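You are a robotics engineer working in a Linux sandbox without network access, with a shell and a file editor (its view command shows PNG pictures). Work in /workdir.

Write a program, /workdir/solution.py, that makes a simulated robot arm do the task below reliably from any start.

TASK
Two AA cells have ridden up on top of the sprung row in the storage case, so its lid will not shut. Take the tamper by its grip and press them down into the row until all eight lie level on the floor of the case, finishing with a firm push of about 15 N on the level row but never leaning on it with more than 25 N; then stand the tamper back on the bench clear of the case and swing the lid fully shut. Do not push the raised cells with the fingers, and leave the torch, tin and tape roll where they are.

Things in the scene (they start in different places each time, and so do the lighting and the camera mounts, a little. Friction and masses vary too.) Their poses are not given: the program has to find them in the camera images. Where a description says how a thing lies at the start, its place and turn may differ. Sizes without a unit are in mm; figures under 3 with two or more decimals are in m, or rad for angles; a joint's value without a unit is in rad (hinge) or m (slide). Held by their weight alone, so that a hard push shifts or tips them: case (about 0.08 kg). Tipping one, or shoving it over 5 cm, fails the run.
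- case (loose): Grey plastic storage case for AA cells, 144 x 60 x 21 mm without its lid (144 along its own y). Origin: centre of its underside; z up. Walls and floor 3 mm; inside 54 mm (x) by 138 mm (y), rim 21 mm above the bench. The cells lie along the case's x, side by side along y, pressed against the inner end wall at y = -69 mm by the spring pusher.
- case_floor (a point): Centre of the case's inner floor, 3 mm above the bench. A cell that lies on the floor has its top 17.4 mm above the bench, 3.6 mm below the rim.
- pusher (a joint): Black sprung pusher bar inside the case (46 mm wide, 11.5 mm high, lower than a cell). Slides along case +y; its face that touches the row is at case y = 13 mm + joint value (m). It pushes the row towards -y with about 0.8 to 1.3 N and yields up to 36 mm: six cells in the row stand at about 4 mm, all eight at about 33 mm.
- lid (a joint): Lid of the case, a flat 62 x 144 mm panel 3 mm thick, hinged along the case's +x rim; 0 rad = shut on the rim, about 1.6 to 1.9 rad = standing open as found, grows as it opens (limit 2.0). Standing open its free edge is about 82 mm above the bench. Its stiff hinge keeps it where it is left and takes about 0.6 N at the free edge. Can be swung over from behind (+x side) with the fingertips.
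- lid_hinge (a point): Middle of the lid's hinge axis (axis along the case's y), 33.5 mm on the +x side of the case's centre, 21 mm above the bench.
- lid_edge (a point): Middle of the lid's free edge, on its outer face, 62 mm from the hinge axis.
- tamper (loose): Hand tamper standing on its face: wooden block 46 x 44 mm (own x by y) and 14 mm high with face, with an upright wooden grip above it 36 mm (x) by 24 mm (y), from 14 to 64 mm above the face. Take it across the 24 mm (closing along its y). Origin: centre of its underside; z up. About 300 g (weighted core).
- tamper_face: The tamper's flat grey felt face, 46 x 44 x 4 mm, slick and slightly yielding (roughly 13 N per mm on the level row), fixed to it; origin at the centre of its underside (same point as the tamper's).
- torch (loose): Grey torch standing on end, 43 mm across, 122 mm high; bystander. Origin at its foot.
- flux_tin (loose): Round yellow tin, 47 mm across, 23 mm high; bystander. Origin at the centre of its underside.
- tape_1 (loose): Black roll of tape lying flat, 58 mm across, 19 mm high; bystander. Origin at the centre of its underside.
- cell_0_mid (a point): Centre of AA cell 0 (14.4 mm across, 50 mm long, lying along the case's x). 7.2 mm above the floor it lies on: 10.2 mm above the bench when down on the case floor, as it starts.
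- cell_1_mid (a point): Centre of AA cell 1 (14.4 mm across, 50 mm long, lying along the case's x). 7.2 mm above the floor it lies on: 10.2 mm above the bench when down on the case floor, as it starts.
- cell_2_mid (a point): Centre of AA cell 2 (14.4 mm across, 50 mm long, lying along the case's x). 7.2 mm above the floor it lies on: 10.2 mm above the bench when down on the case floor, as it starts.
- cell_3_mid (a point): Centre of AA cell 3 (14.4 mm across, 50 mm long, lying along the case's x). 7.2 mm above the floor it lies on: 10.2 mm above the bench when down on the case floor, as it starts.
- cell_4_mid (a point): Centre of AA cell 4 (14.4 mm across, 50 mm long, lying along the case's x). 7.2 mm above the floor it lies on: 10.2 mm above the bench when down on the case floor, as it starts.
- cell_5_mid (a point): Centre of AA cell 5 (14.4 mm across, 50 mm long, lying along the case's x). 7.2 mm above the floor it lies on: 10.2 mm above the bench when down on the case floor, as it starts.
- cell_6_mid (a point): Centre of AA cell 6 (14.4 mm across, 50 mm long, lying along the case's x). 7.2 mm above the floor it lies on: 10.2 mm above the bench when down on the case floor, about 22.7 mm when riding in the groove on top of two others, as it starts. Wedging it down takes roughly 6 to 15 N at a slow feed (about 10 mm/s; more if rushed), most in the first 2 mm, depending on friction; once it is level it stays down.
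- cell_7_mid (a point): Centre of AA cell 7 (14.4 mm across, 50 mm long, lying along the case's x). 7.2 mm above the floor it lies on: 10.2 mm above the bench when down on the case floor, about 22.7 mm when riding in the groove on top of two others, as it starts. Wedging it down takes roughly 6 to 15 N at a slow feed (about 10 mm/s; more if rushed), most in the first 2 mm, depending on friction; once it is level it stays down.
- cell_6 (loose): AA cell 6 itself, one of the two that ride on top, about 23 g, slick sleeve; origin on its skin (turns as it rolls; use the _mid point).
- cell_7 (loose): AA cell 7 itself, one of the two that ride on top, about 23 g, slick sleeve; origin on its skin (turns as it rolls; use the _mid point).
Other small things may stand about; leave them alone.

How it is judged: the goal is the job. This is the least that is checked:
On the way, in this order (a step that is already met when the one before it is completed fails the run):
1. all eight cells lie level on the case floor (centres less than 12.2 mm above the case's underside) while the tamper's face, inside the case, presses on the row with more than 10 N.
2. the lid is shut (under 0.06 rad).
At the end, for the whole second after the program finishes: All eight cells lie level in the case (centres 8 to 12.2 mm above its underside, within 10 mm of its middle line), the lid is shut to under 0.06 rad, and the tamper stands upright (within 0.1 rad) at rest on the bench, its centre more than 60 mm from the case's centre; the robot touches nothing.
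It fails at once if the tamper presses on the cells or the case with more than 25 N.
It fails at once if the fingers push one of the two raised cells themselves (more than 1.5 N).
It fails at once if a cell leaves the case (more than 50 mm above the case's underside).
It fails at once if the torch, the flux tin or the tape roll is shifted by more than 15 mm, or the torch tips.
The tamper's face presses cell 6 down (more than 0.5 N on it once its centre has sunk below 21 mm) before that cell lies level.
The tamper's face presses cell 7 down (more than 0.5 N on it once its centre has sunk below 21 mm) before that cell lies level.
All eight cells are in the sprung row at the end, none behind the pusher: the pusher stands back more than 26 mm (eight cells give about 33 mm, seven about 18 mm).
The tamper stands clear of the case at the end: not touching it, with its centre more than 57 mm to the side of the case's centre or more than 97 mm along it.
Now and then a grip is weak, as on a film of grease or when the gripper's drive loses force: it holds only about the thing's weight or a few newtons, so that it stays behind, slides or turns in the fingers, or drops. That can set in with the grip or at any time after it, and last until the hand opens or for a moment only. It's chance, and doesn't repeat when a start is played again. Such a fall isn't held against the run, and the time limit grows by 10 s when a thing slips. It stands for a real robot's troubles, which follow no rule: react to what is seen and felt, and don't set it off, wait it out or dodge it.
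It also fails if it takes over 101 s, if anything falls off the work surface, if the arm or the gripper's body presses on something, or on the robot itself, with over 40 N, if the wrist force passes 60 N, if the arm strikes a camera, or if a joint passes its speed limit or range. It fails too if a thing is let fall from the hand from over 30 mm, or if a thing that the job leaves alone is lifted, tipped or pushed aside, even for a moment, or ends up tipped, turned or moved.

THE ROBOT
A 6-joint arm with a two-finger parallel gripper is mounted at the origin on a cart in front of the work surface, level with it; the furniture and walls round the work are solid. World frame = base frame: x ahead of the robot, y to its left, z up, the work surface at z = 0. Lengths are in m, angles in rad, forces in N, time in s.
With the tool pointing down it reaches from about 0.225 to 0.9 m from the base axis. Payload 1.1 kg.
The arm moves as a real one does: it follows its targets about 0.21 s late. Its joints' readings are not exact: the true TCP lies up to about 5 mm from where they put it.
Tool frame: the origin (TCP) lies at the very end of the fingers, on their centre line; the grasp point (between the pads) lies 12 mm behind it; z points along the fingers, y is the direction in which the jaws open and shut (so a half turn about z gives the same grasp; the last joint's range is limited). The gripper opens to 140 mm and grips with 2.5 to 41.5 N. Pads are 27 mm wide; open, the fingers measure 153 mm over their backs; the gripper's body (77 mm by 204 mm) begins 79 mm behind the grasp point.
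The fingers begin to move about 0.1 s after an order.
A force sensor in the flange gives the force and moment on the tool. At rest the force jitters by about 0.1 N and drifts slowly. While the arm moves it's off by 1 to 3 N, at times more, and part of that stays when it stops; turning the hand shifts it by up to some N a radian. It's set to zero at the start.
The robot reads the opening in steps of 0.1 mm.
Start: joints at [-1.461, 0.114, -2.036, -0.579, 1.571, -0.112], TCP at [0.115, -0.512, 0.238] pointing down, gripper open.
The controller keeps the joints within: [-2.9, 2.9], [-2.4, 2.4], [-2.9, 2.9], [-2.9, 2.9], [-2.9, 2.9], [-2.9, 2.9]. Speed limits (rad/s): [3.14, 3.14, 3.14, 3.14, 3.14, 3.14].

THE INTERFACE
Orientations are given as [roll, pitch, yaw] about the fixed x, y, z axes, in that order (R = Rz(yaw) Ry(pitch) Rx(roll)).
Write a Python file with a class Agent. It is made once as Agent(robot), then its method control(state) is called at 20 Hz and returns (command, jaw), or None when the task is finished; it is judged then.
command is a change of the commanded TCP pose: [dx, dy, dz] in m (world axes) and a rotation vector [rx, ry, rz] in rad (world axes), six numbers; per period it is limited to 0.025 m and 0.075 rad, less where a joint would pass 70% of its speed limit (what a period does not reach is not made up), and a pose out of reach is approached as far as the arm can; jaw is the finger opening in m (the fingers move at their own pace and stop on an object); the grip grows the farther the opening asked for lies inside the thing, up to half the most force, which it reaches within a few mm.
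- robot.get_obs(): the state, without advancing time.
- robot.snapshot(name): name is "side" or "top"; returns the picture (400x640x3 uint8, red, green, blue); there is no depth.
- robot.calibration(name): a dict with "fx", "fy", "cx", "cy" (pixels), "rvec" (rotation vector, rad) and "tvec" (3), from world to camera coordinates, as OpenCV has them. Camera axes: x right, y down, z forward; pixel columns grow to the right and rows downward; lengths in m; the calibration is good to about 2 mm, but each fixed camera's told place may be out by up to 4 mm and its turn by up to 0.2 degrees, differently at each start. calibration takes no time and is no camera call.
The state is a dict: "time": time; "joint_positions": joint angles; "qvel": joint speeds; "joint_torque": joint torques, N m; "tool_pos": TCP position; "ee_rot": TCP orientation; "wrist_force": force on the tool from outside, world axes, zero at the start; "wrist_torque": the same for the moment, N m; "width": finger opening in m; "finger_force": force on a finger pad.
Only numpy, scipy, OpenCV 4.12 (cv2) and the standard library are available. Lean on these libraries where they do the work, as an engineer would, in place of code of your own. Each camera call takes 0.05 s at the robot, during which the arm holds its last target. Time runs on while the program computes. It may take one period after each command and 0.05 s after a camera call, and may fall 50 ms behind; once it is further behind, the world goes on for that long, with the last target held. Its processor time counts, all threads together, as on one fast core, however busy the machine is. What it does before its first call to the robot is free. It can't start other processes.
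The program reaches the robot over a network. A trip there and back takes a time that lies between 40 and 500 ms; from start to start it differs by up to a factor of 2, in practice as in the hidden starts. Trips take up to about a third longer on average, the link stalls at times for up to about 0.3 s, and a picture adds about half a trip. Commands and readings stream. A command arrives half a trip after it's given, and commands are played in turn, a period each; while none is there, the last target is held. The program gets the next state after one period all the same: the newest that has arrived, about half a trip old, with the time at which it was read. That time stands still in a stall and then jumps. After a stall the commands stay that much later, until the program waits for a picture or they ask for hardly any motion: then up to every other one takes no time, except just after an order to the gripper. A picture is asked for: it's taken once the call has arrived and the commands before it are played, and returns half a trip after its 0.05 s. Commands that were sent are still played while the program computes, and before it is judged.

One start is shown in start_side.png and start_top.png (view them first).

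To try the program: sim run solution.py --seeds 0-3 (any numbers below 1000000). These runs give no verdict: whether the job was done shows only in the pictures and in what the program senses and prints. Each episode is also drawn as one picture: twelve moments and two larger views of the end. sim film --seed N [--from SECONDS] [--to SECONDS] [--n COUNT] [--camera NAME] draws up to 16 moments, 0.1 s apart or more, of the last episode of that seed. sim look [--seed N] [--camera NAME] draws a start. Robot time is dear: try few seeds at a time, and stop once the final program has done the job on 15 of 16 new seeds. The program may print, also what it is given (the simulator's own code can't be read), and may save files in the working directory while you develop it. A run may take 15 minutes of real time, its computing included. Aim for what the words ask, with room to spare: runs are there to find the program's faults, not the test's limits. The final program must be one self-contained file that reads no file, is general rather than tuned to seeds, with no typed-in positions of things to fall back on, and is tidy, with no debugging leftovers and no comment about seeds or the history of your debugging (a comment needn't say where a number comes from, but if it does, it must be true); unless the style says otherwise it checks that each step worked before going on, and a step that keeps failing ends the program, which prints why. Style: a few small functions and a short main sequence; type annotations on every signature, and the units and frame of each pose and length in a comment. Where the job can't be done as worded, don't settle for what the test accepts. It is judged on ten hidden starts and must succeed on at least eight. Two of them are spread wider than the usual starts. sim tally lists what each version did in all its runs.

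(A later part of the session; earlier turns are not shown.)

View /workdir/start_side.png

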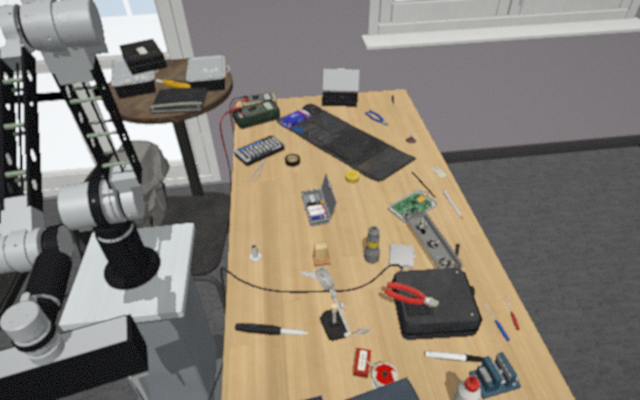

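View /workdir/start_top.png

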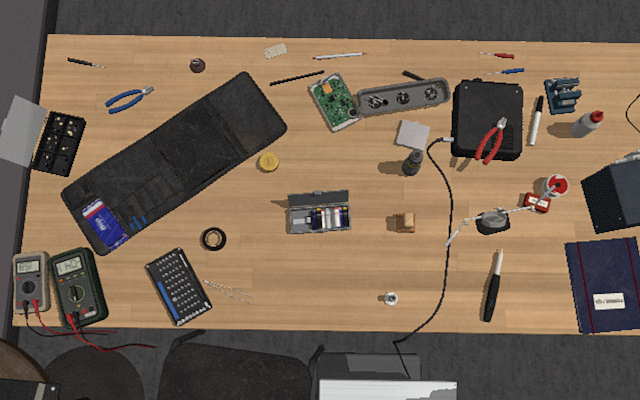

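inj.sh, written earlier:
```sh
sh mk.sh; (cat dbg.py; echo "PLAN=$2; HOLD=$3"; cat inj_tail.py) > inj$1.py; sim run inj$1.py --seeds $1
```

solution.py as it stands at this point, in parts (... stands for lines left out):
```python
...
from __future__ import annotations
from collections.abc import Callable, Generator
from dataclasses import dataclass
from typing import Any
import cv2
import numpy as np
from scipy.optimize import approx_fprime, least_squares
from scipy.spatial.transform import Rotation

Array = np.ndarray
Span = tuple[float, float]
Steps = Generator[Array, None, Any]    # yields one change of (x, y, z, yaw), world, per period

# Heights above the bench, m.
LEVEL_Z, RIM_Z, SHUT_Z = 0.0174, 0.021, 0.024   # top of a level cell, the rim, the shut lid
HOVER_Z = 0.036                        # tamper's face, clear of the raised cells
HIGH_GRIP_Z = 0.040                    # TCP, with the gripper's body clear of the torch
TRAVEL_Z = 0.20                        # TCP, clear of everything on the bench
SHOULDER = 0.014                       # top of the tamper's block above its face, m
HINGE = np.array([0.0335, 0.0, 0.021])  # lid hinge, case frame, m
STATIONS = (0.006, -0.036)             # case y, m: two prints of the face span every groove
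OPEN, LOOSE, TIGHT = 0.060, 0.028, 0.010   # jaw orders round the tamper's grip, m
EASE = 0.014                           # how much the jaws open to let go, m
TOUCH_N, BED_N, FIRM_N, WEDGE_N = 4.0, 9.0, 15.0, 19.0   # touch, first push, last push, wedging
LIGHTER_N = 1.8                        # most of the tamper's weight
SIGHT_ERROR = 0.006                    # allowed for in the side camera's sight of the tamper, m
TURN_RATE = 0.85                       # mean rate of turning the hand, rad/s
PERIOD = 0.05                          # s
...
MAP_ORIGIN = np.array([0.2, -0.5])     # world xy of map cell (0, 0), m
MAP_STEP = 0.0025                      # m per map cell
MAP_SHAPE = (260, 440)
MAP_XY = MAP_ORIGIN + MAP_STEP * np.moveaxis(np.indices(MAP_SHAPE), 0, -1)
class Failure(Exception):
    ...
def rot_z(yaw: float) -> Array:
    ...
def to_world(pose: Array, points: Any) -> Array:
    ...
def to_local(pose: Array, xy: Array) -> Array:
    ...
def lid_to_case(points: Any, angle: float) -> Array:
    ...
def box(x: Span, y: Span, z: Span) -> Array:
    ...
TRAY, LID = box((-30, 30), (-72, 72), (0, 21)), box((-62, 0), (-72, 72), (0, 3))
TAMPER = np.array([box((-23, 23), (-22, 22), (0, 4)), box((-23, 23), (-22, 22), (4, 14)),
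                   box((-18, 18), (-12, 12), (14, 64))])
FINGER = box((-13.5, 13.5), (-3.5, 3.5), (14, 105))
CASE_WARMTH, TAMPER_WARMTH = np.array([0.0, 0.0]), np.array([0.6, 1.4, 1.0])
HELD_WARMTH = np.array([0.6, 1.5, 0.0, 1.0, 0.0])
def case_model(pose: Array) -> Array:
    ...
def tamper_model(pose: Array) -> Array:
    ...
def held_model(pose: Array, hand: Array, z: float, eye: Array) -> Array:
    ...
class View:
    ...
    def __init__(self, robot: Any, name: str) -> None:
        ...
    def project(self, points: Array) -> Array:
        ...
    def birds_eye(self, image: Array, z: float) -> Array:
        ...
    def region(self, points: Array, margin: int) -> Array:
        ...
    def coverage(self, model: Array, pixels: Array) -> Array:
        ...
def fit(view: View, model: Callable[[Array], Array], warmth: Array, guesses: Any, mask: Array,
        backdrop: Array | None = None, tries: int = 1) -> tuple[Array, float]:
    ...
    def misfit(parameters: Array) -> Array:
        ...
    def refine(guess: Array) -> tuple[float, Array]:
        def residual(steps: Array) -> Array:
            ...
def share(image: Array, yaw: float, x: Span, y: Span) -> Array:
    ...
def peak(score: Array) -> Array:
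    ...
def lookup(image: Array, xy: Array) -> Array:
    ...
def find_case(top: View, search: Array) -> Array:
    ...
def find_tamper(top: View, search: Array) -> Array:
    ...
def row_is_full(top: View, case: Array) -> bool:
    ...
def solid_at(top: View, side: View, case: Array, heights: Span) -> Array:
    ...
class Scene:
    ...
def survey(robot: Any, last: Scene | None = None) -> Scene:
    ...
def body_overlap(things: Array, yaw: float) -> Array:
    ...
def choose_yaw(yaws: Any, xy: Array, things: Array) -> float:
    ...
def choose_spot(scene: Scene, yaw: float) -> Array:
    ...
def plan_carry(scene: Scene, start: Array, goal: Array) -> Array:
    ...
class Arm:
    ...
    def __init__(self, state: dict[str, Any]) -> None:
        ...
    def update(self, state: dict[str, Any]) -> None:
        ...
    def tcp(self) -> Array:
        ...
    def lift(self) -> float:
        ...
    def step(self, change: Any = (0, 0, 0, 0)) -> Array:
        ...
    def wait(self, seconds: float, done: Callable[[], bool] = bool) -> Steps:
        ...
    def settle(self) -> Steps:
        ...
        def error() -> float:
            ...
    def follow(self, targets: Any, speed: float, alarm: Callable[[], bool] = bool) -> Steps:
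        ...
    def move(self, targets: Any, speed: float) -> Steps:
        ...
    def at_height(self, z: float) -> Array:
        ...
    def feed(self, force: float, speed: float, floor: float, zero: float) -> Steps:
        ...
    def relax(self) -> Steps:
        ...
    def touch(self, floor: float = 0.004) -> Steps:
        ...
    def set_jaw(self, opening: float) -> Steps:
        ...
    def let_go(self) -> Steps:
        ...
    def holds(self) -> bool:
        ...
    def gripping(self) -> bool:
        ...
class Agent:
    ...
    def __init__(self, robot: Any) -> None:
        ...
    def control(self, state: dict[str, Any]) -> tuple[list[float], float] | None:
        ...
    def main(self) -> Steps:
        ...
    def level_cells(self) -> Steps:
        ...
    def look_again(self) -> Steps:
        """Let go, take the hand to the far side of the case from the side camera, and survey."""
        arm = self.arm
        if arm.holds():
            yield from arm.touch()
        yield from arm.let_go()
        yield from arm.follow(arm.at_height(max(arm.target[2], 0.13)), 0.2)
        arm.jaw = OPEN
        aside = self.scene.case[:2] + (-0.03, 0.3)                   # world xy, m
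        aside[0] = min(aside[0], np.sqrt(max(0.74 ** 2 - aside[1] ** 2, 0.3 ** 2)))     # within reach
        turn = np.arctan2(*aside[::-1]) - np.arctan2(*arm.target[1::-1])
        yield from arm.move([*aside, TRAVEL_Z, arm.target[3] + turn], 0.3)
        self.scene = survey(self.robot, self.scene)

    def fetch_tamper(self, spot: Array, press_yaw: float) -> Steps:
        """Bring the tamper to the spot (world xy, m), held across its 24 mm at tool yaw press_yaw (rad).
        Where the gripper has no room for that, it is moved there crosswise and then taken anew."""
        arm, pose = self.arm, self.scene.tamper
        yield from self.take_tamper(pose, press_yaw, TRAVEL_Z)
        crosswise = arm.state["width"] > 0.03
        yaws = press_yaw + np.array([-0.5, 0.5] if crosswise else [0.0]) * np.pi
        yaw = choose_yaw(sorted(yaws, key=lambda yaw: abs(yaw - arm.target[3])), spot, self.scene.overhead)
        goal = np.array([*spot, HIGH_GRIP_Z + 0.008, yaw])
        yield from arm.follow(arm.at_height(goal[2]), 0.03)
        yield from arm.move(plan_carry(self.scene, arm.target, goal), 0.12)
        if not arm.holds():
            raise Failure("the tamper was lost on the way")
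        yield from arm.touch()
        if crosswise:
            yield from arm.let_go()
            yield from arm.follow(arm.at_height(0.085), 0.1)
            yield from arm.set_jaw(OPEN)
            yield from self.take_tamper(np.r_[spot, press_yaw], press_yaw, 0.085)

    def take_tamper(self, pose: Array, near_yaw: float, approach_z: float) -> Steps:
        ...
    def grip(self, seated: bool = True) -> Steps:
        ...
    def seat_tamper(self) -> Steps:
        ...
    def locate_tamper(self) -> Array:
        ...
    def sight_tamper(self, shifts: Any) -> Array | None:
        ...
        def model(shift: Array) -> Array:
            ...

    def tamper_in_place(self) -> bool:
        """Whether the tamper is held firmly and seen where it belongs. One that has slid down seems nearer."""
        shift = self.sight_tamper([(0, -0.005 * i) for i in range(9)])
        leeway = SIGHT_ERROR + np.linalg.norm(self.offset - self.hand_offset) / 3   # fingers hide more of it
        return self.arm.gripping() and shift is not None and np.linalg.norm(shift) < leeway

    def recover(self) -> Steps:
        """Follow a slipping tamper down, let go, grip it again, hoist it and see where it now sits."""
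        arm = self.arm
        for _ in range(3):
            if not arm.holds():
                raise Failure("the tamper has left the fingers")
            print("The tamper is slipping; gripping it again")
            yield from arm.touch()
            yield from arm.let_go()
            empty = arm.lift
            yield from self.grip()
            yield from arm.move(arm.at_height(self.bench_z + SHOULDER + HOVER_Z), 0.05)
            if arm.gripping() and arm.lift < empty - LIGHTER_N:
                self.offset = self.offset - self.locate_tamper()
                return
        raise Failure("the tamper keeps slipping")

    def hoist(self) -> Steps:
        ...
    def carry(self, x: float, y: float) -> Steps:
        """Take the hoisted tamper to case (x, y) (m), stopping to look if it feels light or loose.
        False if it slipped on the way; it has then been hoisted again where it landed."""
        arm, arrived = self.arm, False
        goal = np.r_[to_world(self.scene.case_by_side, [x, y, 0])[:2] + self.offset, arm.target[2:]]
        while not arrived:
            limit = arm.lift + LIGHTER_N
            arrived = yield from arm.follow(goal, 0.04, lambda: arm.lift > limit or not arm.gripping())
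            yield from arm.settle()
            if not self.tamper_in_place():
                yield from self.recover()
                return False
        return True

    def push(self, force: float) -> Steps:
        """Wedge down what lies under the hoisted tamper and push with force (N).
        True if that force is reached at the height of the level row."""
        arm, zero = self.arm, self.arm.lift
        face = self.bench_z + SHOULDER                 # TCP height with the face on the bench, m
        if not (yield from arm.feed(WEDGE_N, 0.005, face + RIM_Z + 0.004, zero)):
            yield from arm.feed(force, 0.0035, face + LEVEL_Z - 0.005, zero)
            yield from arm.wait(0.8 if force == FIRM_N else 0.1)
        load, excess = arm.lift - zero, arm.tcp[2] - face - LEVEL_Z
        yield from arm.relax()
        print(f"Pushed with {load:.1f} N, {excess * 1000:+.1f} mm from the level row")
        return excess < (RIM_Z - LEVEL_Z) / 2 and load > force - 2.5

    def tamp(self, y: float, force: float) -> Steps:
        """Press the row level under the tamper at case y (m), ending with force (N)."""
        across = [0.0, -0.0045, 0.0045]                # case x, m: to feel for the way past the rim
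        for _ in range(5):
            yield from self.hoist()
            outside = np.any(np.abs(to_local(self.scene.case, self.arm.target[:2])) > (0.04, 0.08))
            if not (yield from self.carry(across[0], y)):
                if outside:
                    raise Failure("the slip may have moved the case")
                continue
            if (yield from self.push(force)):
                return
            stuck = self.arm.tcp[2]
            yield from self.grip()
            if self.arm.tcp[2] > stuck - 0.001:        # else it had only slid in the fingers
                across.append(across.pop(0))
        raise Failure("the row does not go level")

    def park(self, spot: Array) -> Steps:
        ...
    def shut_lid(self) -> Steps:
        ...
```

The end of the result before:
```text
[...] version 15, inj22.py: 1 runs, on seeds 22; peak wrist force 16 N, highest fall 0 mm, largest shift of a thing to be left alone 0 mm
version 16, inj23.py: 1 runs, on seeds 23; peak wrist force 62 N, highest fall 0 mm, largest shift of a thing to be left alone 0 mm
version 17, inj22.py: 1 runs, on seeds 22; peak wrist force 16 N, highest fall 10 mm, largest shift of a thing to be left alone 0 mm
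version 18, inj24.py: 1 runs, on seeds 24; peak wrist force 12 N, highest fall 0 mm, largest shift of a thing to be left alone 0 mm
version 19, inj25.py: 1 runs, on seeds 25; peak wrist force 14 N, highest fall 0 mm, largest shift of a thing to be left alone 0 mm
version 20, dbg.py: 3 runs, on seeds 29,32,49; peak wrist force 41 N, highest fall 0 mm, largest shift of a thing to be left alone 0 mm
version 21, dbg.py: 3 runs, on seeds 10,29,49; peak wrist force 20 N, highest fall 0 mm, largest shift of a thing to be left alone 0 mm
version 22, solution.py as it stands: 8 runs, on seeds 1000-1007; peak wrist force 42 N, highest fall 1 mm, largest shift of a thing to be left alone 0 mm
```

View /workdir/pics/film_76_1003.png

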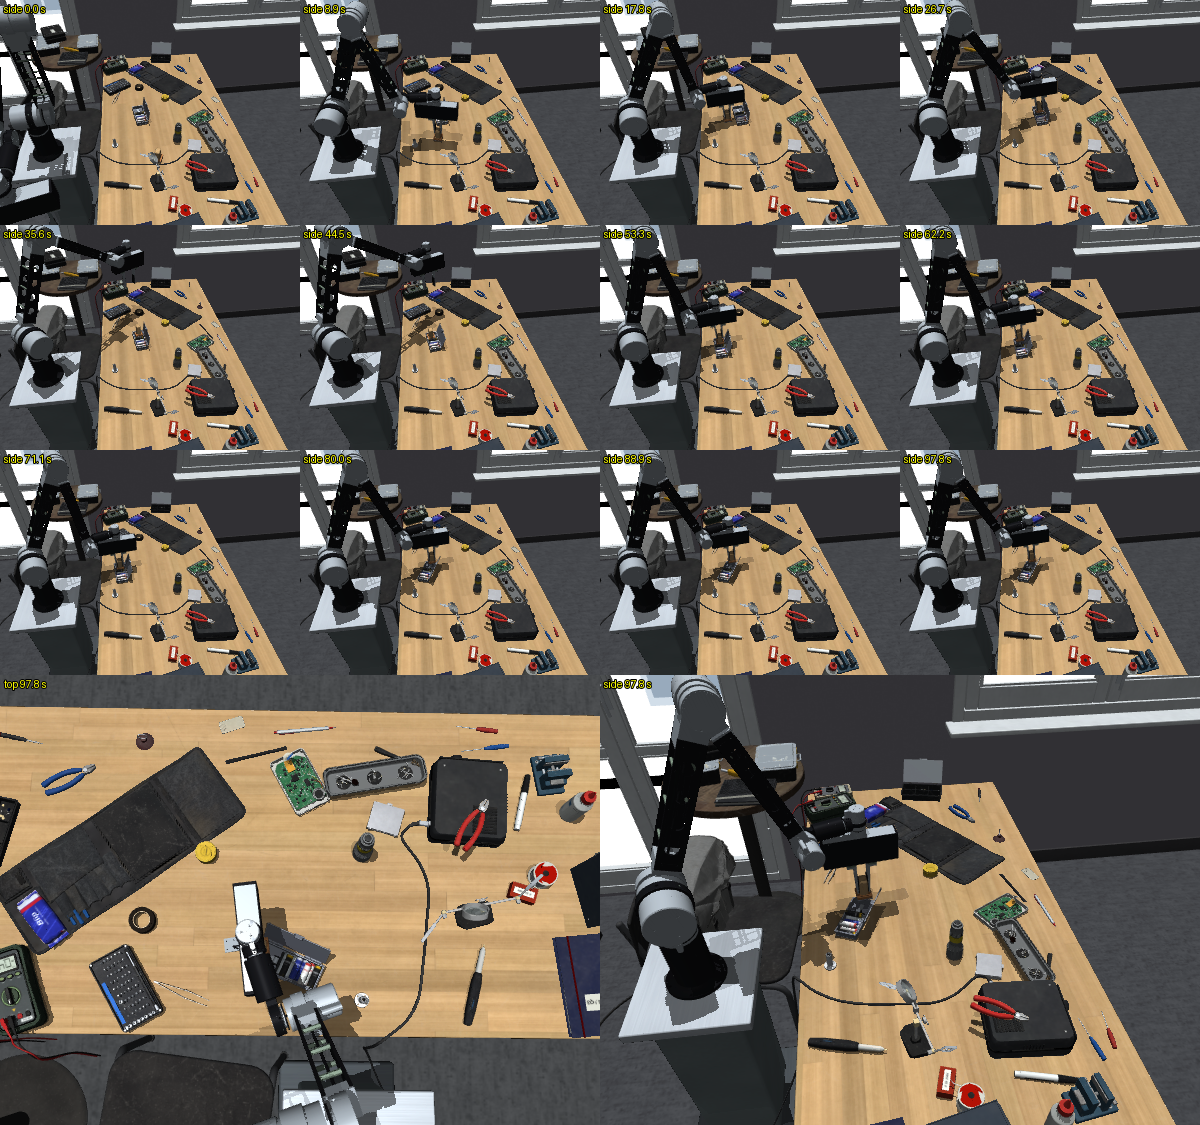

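```bash
cd /workdir && sed -n 280,482p solution.py; cat inj_tail.py dbg_tail.py; ls pics | grep 1003
```

```bash
cd /workdir && cat > zoom.py <<'E'
import sys,subprocess,cv2,numpy as np,glob,os
seed=sys.argv[1]; x0,x1,y0,y1=map(int,sys.argv[2].split(',')); cam=sys.argv[3]
out=[]
for t in sys.argv[4:]:
    r=subprocess.run(['sim','film','--seed',seed,'--from',t,'--to',t,'--n','1','--camera',cam],capture_output=True,text=True)
    f=max(glob.glob(f'pics/part_*_{seed}.png'),key=os.path.getmtime)
    im=cv2.imread(f)[y0:y1,x0:x1]
    s=300/(x1-x0)
    im=cv2.resize(im,None,fx=s,fy=s,interpolation=cv2.INTER_CUBIC)
    cv2.putText(im,t,(3,15),0,0.5,(0,255,255),1); out.append(im)
while len(out)%5: out.append(out[0]*0)
cv2.imwrite('z.png',np.vstack([np.hstack(out[i:i+5]) for i in range(0,len(out),5)]))
E
python zoom.py 1003 245,315,180,260 side 19 20 21 22 23 24 25 26 27 28 29 30 31 32 35
```

View /workdir/z.png

```text
    """Look with both cameras and find the case, the tamper and the free bench.
    After the last look, things can only have gone where the hand took or nudged them."""
    top, side = View(robot, "top"), View(robot, "side")
    distance = np.linalg.norm(MAP_XY - last.case[:2], axis=2) if last else np.zeros(MAP_SHAPE)
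    tamper_range = np.linalg.norm(last.tamper[:2] - last.case[:2]) if last else 0.0
    case, tamper = find_case(top, distance < 0.06), find_tamper(top, distance < max(tamper_range, 0.1) + 0.05)
    by_side, _ = fit(side, lambda xy: case_model(np.r_[xy, case[2:]]), CASE_WARMTH, [case[:2]],
                     side.region(case_model(case), 6))
    warmth = top.birds_eye(top.warmth, 0.0)
    taken = (np.abs(warmth - 1.1) > 0.45) & (np.linalg.norm(MAP_XY - tamper[:2], axis=2) > 0.036)
    room = cv2.distanceTransform((~taken).astype(np.uint8), cv2.DIST_L2, 5) * MAP_STEP
    # Wide dark things such as the mat look solid at any height, so only pale ones count up there.
    lights = [view.birds_eye(view.rgb[..., 1], 0.14) for view in (top, side)]
    pale = np.all([light > 0.48 * np.percentile(light, 75) for light in lights], axis=0)
    overhead = solid_at(top, side, case, (0.13, 0.15)) & pale
    tall = solid_at(top, side, case, (0.01, 0.10))
    return Scene(top, side, case, np.r_[by_side, case[2:]], tamper, room, tall, overhead)


# ---------------------------------------------------------------- planning

def body_overlap(things: Array, yaw: float) -> Array:
    """Map: share of the gripper's outline, with the tool at yaw (rad), that lies over these things."""
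    return share(things, yaw, (-75, 38), (-115, 115))


def choose_yaw(yaws: Any, xy: Array, things: Array) -> float:
    """The first of the tool yaws (rad) at world xy (m) that the last joint can reach and that keeps
    the gripper's body off the things (a map), or else comes nearest to that."""
    bearing = np.arctan2(xy[1], xy[0]) - 0.1       # about the first joint's angle, rad
    beyond = [max(abs(bearing - yaw) - 2.7, 0.0) for yaw in yaws]
    reachable = [yaw for yaw, excess in zip(yaws, beyond) if excess == min(beyond)]
    return float(min(reachable, key=lambda yaw: max(lookup(body_overlap(things, yaw), xy), 0.002)))


def choose_spot(scene: Scene, yaw: float) -> Array:
    """World xy (m) of free bench beside the row, away from the lid and seen by the side camera."""
    local = to_local(scene.case, MAP_XY)
    allowed = (local[..., 0] < -0.077) | ((local[..., 0] < -0.015) & (np.abs(local[..., 1]) > 0.116))
    hidden = share(scene.side.birds_eye(scene.side.warmth, 0.007) < 0.6, yaw, (-25, 25), (-25, 25))
    cost = (np.linalg.norm(local - (0, STATIONS[0]), axis=2) + 6 * np.maximum(0.042 - scene.room, 0)
            + 0.1 * np.linalg.norm(MAP_XY - scene.tamper[:2], axis=2)
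            + 0.2 * hidden + 20 * body_overlap(scene.tall, yaw))
    return peak(np.where(allowed & (np.linalg.norm(MAP_XY, axis=2) > 0.28), -cost, -np.inf))


def plan_carry(scene: Scene, start: Array, goal: Array) -> Array:
    """Targets (world x, y, z in m, yaw in rad) of a short path with one corner that keeps the tamper
    clear of things. The hand only turns once it is away from what stands round the start."""
    vias = MAP_XY[::6, ::6].reshape(-1, 2)
    along = np.linspace(0, 1, 30)[:, None, None]
    cost = np.zeros(len(vias))
    for end in (start[:2], goal[:2]):
        squeeze = np.maximum(0.052 - lookup(scene.room, end + along * (vias - end)), 0)
        length = np.linalg.norm(vias - end, axis=1)
        cost += length * (1 + np.mean((squeeze / 0.006) ** 2, axis=0)) + 0.1 * length ** 2
    corners = np.array([start[:2], vias[np.argmin(cost)], goal[:2]])
    run = np.r_[0, np.cumsum(np.linalg.norm(np.diff(corners, axis=0), axis=1))]    # m along the path
    away = min(0.09, run[2] / 2)
    return np.array([[*(np.interp(s, run, axis) for axis in corners.T), goal[2],
                      np.interp(s, [away, run[2]], [start[3], goal[3]])] for s in sorted([away, *run[1:]])])


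# ---------------------------------------------------------------- the arm

class Arm:
    """Motions of the downward-pointing tool. Targets are TCP (x, y, z in m, yaw in rad), world."""

    def __init__(self, state: dict[str, Any]) -> None:
        self.state = state
        self.fresh = True                  # the last reading is newer than the one before
        self.target = np.r_[state["tool_pos"], state["ee_rot"][2]]
        self.jaw = OPEN

    def update(self, state: dict[str, Any]) -> None:
        """Take in the newest readings."""
        self.fresh = state["time"] > self.state["time"]
        self.state = state

    @property
    def tcp(self) -> Array:
        """Measured TCP, world m."""
        return np.asarray(self.state["tool_pos"])

    @property
    def lift(self) -> float:
        """Upward force on the tool, N, including the sensor's drift."""
        return float(self.state["wrist_force"][2])

    def step(self, change: Any = (0, 0, 0, 0)) -> Array:
        """Book one period's change of the target (world x, y, z in m, yaw in rad) and return it."""
        self.target = self.target + change
        return np.asarray(change, float)

    def wait(self, seconds: float, done: Callable[[], bool] = bool) -> Steps:
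        """Hold still for that long by the robot's clock, or until done()."""
        end = self.state["time"] + seconds
        while self.state["time"] < end and not done():
            yield self.step()

    def settle(self) -> Steps:
        """Wait for the arm to come to rest at its target."""
        def error() -> float:
            return float(np.linalg.norm(self.tcp - self.target[:3]))
        yield from self.wait(0.3)
        yield from self.wait(1.2, lambda: error() < 0.002 and np.abs(self.state["qvel"]).max() < 0.015)
        if error() > 0.01:
            raise Failure("the arm does not reach its target")

    def follow(self, targets: Any, speed: float, alarm: Callable[[], bool] = bool) -> Steps:
        """Run smoothly through the targets at a mean speed (m/s); False if alarm() stopped it."""
        path = np.vstack([self.target, targets])
        legs = np.diff(path, axis=0)
        wrist = legs[:, 3] - np.diff(np.arctan2(path[:, 1], path[:, 0]))     # the last joint's turn, rad
        turns = np.maximum(np.abs(legs[:, 3]), np.abs(wrist))
        durations = np.maximum(np.linalg.norm(legs[:, :3], axis=1) / speed, turns / TURN_RATE)
        times = np.r_[0, np.cumsum(durations + 1e-6)]
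        count = int(max(times[-1], 0.3) / PERIOD) + 1
        for t in times[-1] * (1 - np.cos(np.linspace(0, np.pi, count + 1)[1:])) / 2:
            if alarm():
                return False
            yield self.step([np.interp(t, times, axis) for axis in path.T] - self.target)
        return True

    def move(self, targets: Any, speed: float) -> Steps:
        """Run through the targets at a mean speed (m/s) and come to rest."""
        yield from self.follow(targets, speed)
        yield from self.settle()

    def at_height(self, z: float) -> Array:
        """The present target at another world height z (m)."""
        return np.r_[self.target[:2], z, self.target[3]]

    def feed(self, force: float, speed: float, floor: float, zero: float) -> Steps:
        """Go down at up to speed (m/s), slowing as the load (N above zero) nears force.
        True once it is reached, False if the TCP gets to the world height floor (m) first."""
        end, loaded = self.state["time"] + 15, 0
        while loaded < 2:
            if self.tcp[2] < floor or self.state["time"] > end:
                return False
            load = self.lift - zero
            loaded = loaded + self.fresh if load > 0.95 * force else 0
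            # Orders must not run far ahead of the readings; the arm gives about 1 mm per 4 N.
            ahead = self.tcp[2] - self.target[2] - max(load, 0) / 4000
            go = self.fresh and not loaded and ahead < 0.0032
            rate = speed * np.clip(1 - load / force, 0.15, 1) if go else 0.0
            yield self.step([0, 0, -rate * PERIOD, 0])
        return True

    def relax(self) -> Steps:
        """Take the load off whatever the hand presses on, staying in touch with it."""
        yield self.step([0, 0, max(self.tcp[2] - 0.001 - self.target[2], 0), 0])

    def touch(self, floor: float = 0.004) -> Steps:
        """Go down until something is felt, but not below floor; both that and the result are
        world heights of the TCP (m)."""
        if not (yield from self.feed(TOUCH_N, 0.0055, floor, self.lift)):
            raise Failure("nothing felt under the hand")
        yield from self.relax()
        return float(self.tcp[2])

    def set_jaw(self, opening: float) -> Steps:
        """Order an opening (m) and wait until the fingers have got there or are gripping."""
        self.jaw = opening
        yield from self.wait(0.9, lambda: abs(self.state["width"] - opening) < 0.0015 or self.gripping())
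        yield from self.wait(0.25)

    def let_go(self) -> Steps:
        """Ease the fingers open round a resting thing, first unloading their tips so as not to drag it."""
        yield self.step([0, 0, 0.0017, 0])
        yield from self.wait(0.35)
        yield from self.set_jaw(self.state["width"] + EASE)

    def holds(self) -> bool:
        """Whether the closing fingers have stopped on the tamper's grip, 24 by 36 mm."""
        return self.jaw == TIGHT and 0.021 < self.state["width"] < 0.039

    def gripping(self) -> bool:
        """Whether they hold it with their full force, which is about 20.7 N."""
        return self.holds() and self.state["finger_force"] > 19.3


# ---------------------------------------------------------------- the job

class Agent:
    """Runs the job as one sequence that yields a command per period."""

    def __init__(self, robot: Any) -> None:
        self.robot = robot
        self.arm = Arm(robot.get_obs())
        self.scene: Scene
        self.bench_z = 0.0             # TCP height that the arm reads with its tips on the bench, m
        self.offset = np.zeros(2)      # TCP xy as read, less the held tamper's by the side camera, m
        self.hand_offset: Array | None = None    # the same for the fingers, once measured
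        self.stations = list(STATIONS)  # those still to be tamped, case y, m
        self.sequence = self.main()

    def control(self, state: dict[str, Any]) -> tuple[list[float], float] | None:
        """The next change of the TCP pose (world; m, rad) and jaw opening (m), or None at the end."""
        self.arm.update(state)
        try:
            dx, dy, dz, turn = next(self.sequence)
        except StopIteration:

_B=Agent
class Agent(_B):
    todo=None;slack=False;cnt=0;n=0;was=False
    def control(s,st):
        if s.slack: st=dict(st,finger_force=21.0)
        r=super().control(st)
        if r is None: return r
        if s.todo is None: s.todo=list(PLAN)
        if s.slack and (r[1]>0.035 or st['time']>s.t0+HOLD): s.slack=False
        if s.todo:
            tag,occ,ticks=s.todo[0];now=tag in LOG[-1][0]
            if now and not s.was: s.cnt+=1;s.n=0
            s.was=now;s.n+=now
            if now and s.cnt==occ and s.n==ticks: s.slack=True;s.t0=st['time'];s.todo.pop(0);s.cnt=0;print('INJECT',tag,round(st['time'],1))
        return r[0],(max(r[1],0.0243) if s.slack else r[1])

import pickle, os, sys
LOG=[];PICS=[];T=[0.0]
_fit=fit
def fit(view,model,warmth,guesses,mask,backdrop=None,tries=1):
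    r=_fit(view,model,warmth,guesses,mask,backdrop,tries)
    print(f"{T[0]:.1f} fit{len(warmth)}",(r[0]*1000).round(1).tolist(),round(r[1],2))
    PICS.append((T[0],len(warmth),view.rgb.astype(np.uint8),view.matrix,model(r[0]),r[0]))
    return r
_A=Agent
class Agent(_A):
    def control(s,st):
        T[0]=st['time']
        r=super().control(st)
        g=s.sequence;n=[]
        while g is not None and hasattr(g,'gi_code'): n.append(g.gi_code.co_name);g=g.gi_yieldfrom
        LOG.append(('/'.join(n[2:]),dict(st),s.arm.target.copy(),s.arm.jaw))
        if r is None or (st["time"]>99.5 and not hasattr(s,"dumped") and not setattr(s,"dumped",1)):
            print('bench_z',round(s.bench_z*1e3,1),'offset',(s.offset*1e3).round(1))
            pickle.dump((LOG,PICS),open(f'/workdir/data/run_{int(PICS[0][5][0]*1000)}.pkl','wb'))
        return r
film_76_1003.png
part_10_1003.png
part_11_1003.png
part_12_1003.png
part_13_1003.png
part_14_1003.png
part_15_1003.png
part_16_1003.png
part_17_1003.png
part_18_1003.png
part_19_1003.png
part_20_1003.png
part_6_1003.png
part_7_1003.png
part_8_1003.png
part_9_1003.png
```

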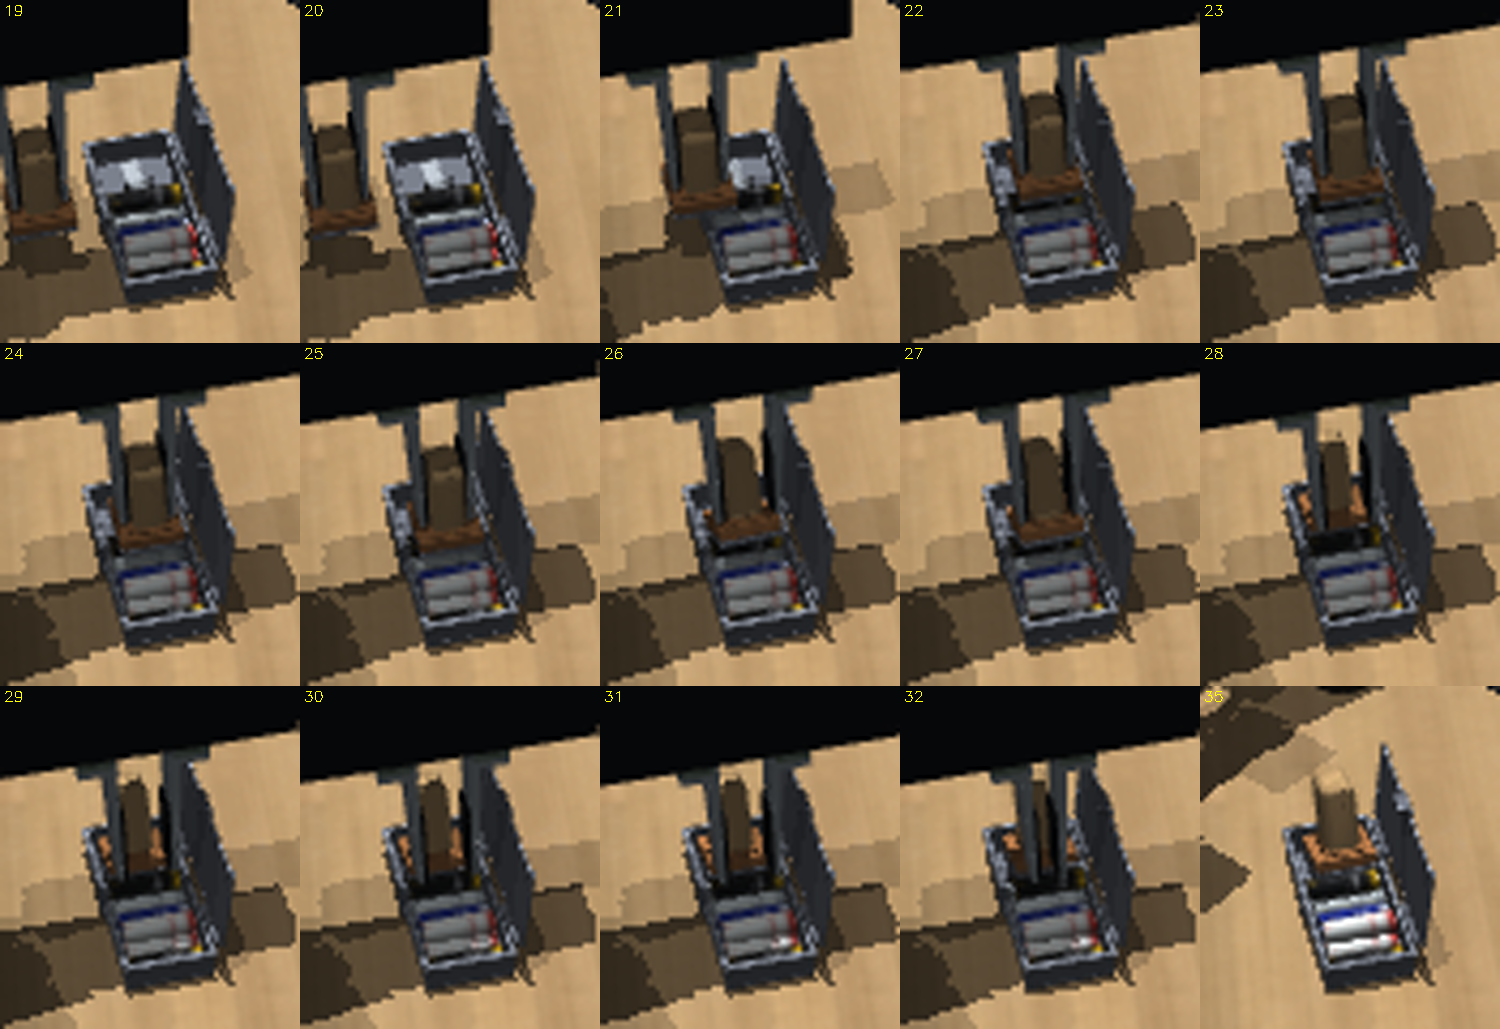

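```bash
cd /workdir && cp solution.py v22.py && python - <<'E'
s=open('solution.py').read()
def rep(a,b):
    global s
    assert s.count(a)==1,a
    s=s.replace(a,b)
rep('''            yield from arm.touch()
            yield from arm.let_go()
            empty = arm.lift
''','''            if (yield from arm.touch()) > self.bench_z + SHOULDER + PERCHED_Z:
                # It would topple off a raised cell if let go; the fingertips on its block can still press.
                yield from arm.move(self.target_over(0.0, self.place()[1]) + [0, 0, 0.002, 0], 0.02)
                yield from self.push(BED_N)
            yield from arm.let_go()
            empty = arm.lift
''')
rep('''    def recover(self) -> Steps:''','''    def place(self) -> Array:
        """Case xy (m) of the held tamper."""
        return to_local(self.scene.case_by_side, self.arm.target[:2] - self.offset)

    def target_over(self, x: float, y: float) -> Array:
        """The arm's present target, shifted so that the held tamper is over case (x, y) (m)."""
        return np.r_[to_world(self.scene.case_by_side, [x, y, 0])[:2] + self.offset, self.arm.target[2:]]

    def recover(self) -> Steps:''')
rep('''        arm, arrived = self.arm, False
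        goal = np.r_[to_world(self.scene.case_by_side, [x, y, 0])[:2] + self.offset, arm.target[2:]]
''','''        arm, arrived, goal = self.arm, False, self.target_over(x, y)
''')
rep('''            outside = np.any(np.abs(to_local(self.scene.case, self.arm.target[:2])) > (0.04, 0.08))
            if not (yield from self.carry(across[0], y)):
                if outside:
''','''            if not (yield from self.carry(across[0], y)):
                if (np.abs(self.place()) > (0.008, 0.05)).any():     # it came down outside the row
''')
rep("face + RIM_Z + 0.004, zero","face + PERCHED_Z, zero")
rep('''HOVER_Z = 0.036 ''','''PERCHED_Z = 0.025                      # above this the tamper's face can only be on a raised cell
HOVER_Z = 0.036 ''')
rep('''        arm, pose = self.arm, self.scene.tamper
''','''        arm, pose = self.arm, self.scene.tamper
        if (np.abs(to_local(self.scene.case, pose[:2])) < (0.035, 0.075)).all():
            raise Failure("the tamper lies in the case, where the open fingers cannot get round it")
''')
open('solution.py','w').write(s)
E
sh inj.sh 1003 "[('tamp/carry/follow',1,28)]" 30 & sleep 2; wait; sh inj.sh 26 "[('tamp/carry/follow',1,20)]" 30
```

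```text
seed 1003: ran (84.57 s, 1.16 s of it while the program computed)
  peaks (forces smoothed over 0.04 s; joint_speed as a share of its limit): {'wrist_N': 16.36, 'joint_speed': 0.43}
  printed:
    0.0 fit2 [485.6, 199.4, 124.9, 1696.6] 0.1
    0.0 fit3 [547.4, -117.2, 1145.7] 0.09
    0.0 fit2 [479.8, 202.2] 0.11
    17.4 fit5 [1.8, -1.1] 0.16
    19.2 fit5 [0.3, -0.9] 0.15
    INJECT tamp/carry/follow 20.9
    21.8 fit5 [1.5, -21.5] 0.07
    The tamper is slipping; gripping it again
    31.6 fit5 [1.8, -6.1] 0.11
    32.5 fit5 [-0.5, -2.3] 0.1
    33.6 fit5 [-0.7, 4.1] 0.09
    Pushed with 12.1 N, -0.8 mm from the level row
    40.6 fit5 [0.3, -9.5] 0.09
    The tamper is slipping; gripping it again
    51.2 fit5 [-0.5, 3.2] 0.1
    53.3 fit5 [-0.3, 1.1] 0.08
    Pushed with 15.2 N, -0.8 mm from the level row
    62.3 fit5 [-0.3, 1.7] 0.08
    65.2 fit5 [-1.7, 3.5] 0.17
    72.3 fit2 [485.6, 199.3, 125.6, 1696.6] 0.1
    72.3 fit3 [409.7, 186.3, 1703.5] 0.06
    72.3 fit2 [479.9, 202.1] 0.08
    Lid pressed -0.6 mm from its shut height
    Done: cells level, tamper parked, lid shut
    bench_z -1.1 offset [2.7 1.2]
seed 1003 drawn, picture: /workdir/pics/film_77_1003.png
1 run
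seed 26: ran (84.77 s, 1.17 s of it while the program computed)
  peaks (forces smoothed over 0.04 s; joint_speed as a share of its limit): {'wrist_N': 12.66, 'joint_speed': 0.48}
  printed:
    0.0 fit2 [614.0, 172.0, 166.8, 1619.1] 0.09
    0.0 fit3 [429.3, 70.3, 1186.2] 0.05
    0.0 fit2 [615.5, 165.7] 0.18
    15.5 fit5 [-2.3, 7.1] 0.11
    17.1 fit5 [0.1, -0.5] 0.13
    INJECT tamp/carry/follow 18.3
    19.3 fit5 [-2.0, -12.1] 0.06
    The tamper is slipping; gripping it again
    Pushed with 9.6 N, -0.7 mm from the level row
    32.4 fit5 [0.1, 0.0] 0.08
    33.4 fit5 [0.0, -3.6] 0.06
    34.3 fit5 [0.2, -3.6] 0.06
    Pushed with 10.4 N, +5.3 mm from the level row
    42.6 fit5 [-0.2, 0.8] 0.08
    43.5 fit5 [-0.3, 0.7] 0.07
    Pushed with 10.2 N, -0.6 mm from the level row
    50.7 fit5 [-0.4, 0.7] 0.08
    52.6 fit5 [-0.2, -0.1] 0.1
    Pushed with 14.7 N, -0.7 mm from the level row
    63.0 fit5 [-0.1, 1.6] 0.1
    65.8 fit5 [-0.6, 1.1] 0.15
    72.7 fit2 [614.0, 172.0, 167.7, 1618.1] 0.11
    72.7 fit3 [538.1, 158.6, 1754.0] 0.09
    72.7 fit2 [615.4, 167.4] 0.2
    Lid pressed -0.6 mm from its shut height
    Done: cells level, tamper parked, lid shut
    bench_z -1.4 offset [ 0.6 -0.8]
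seed 26 drawn, picture: /workdir/pics/film_78_26.png
1 run
```

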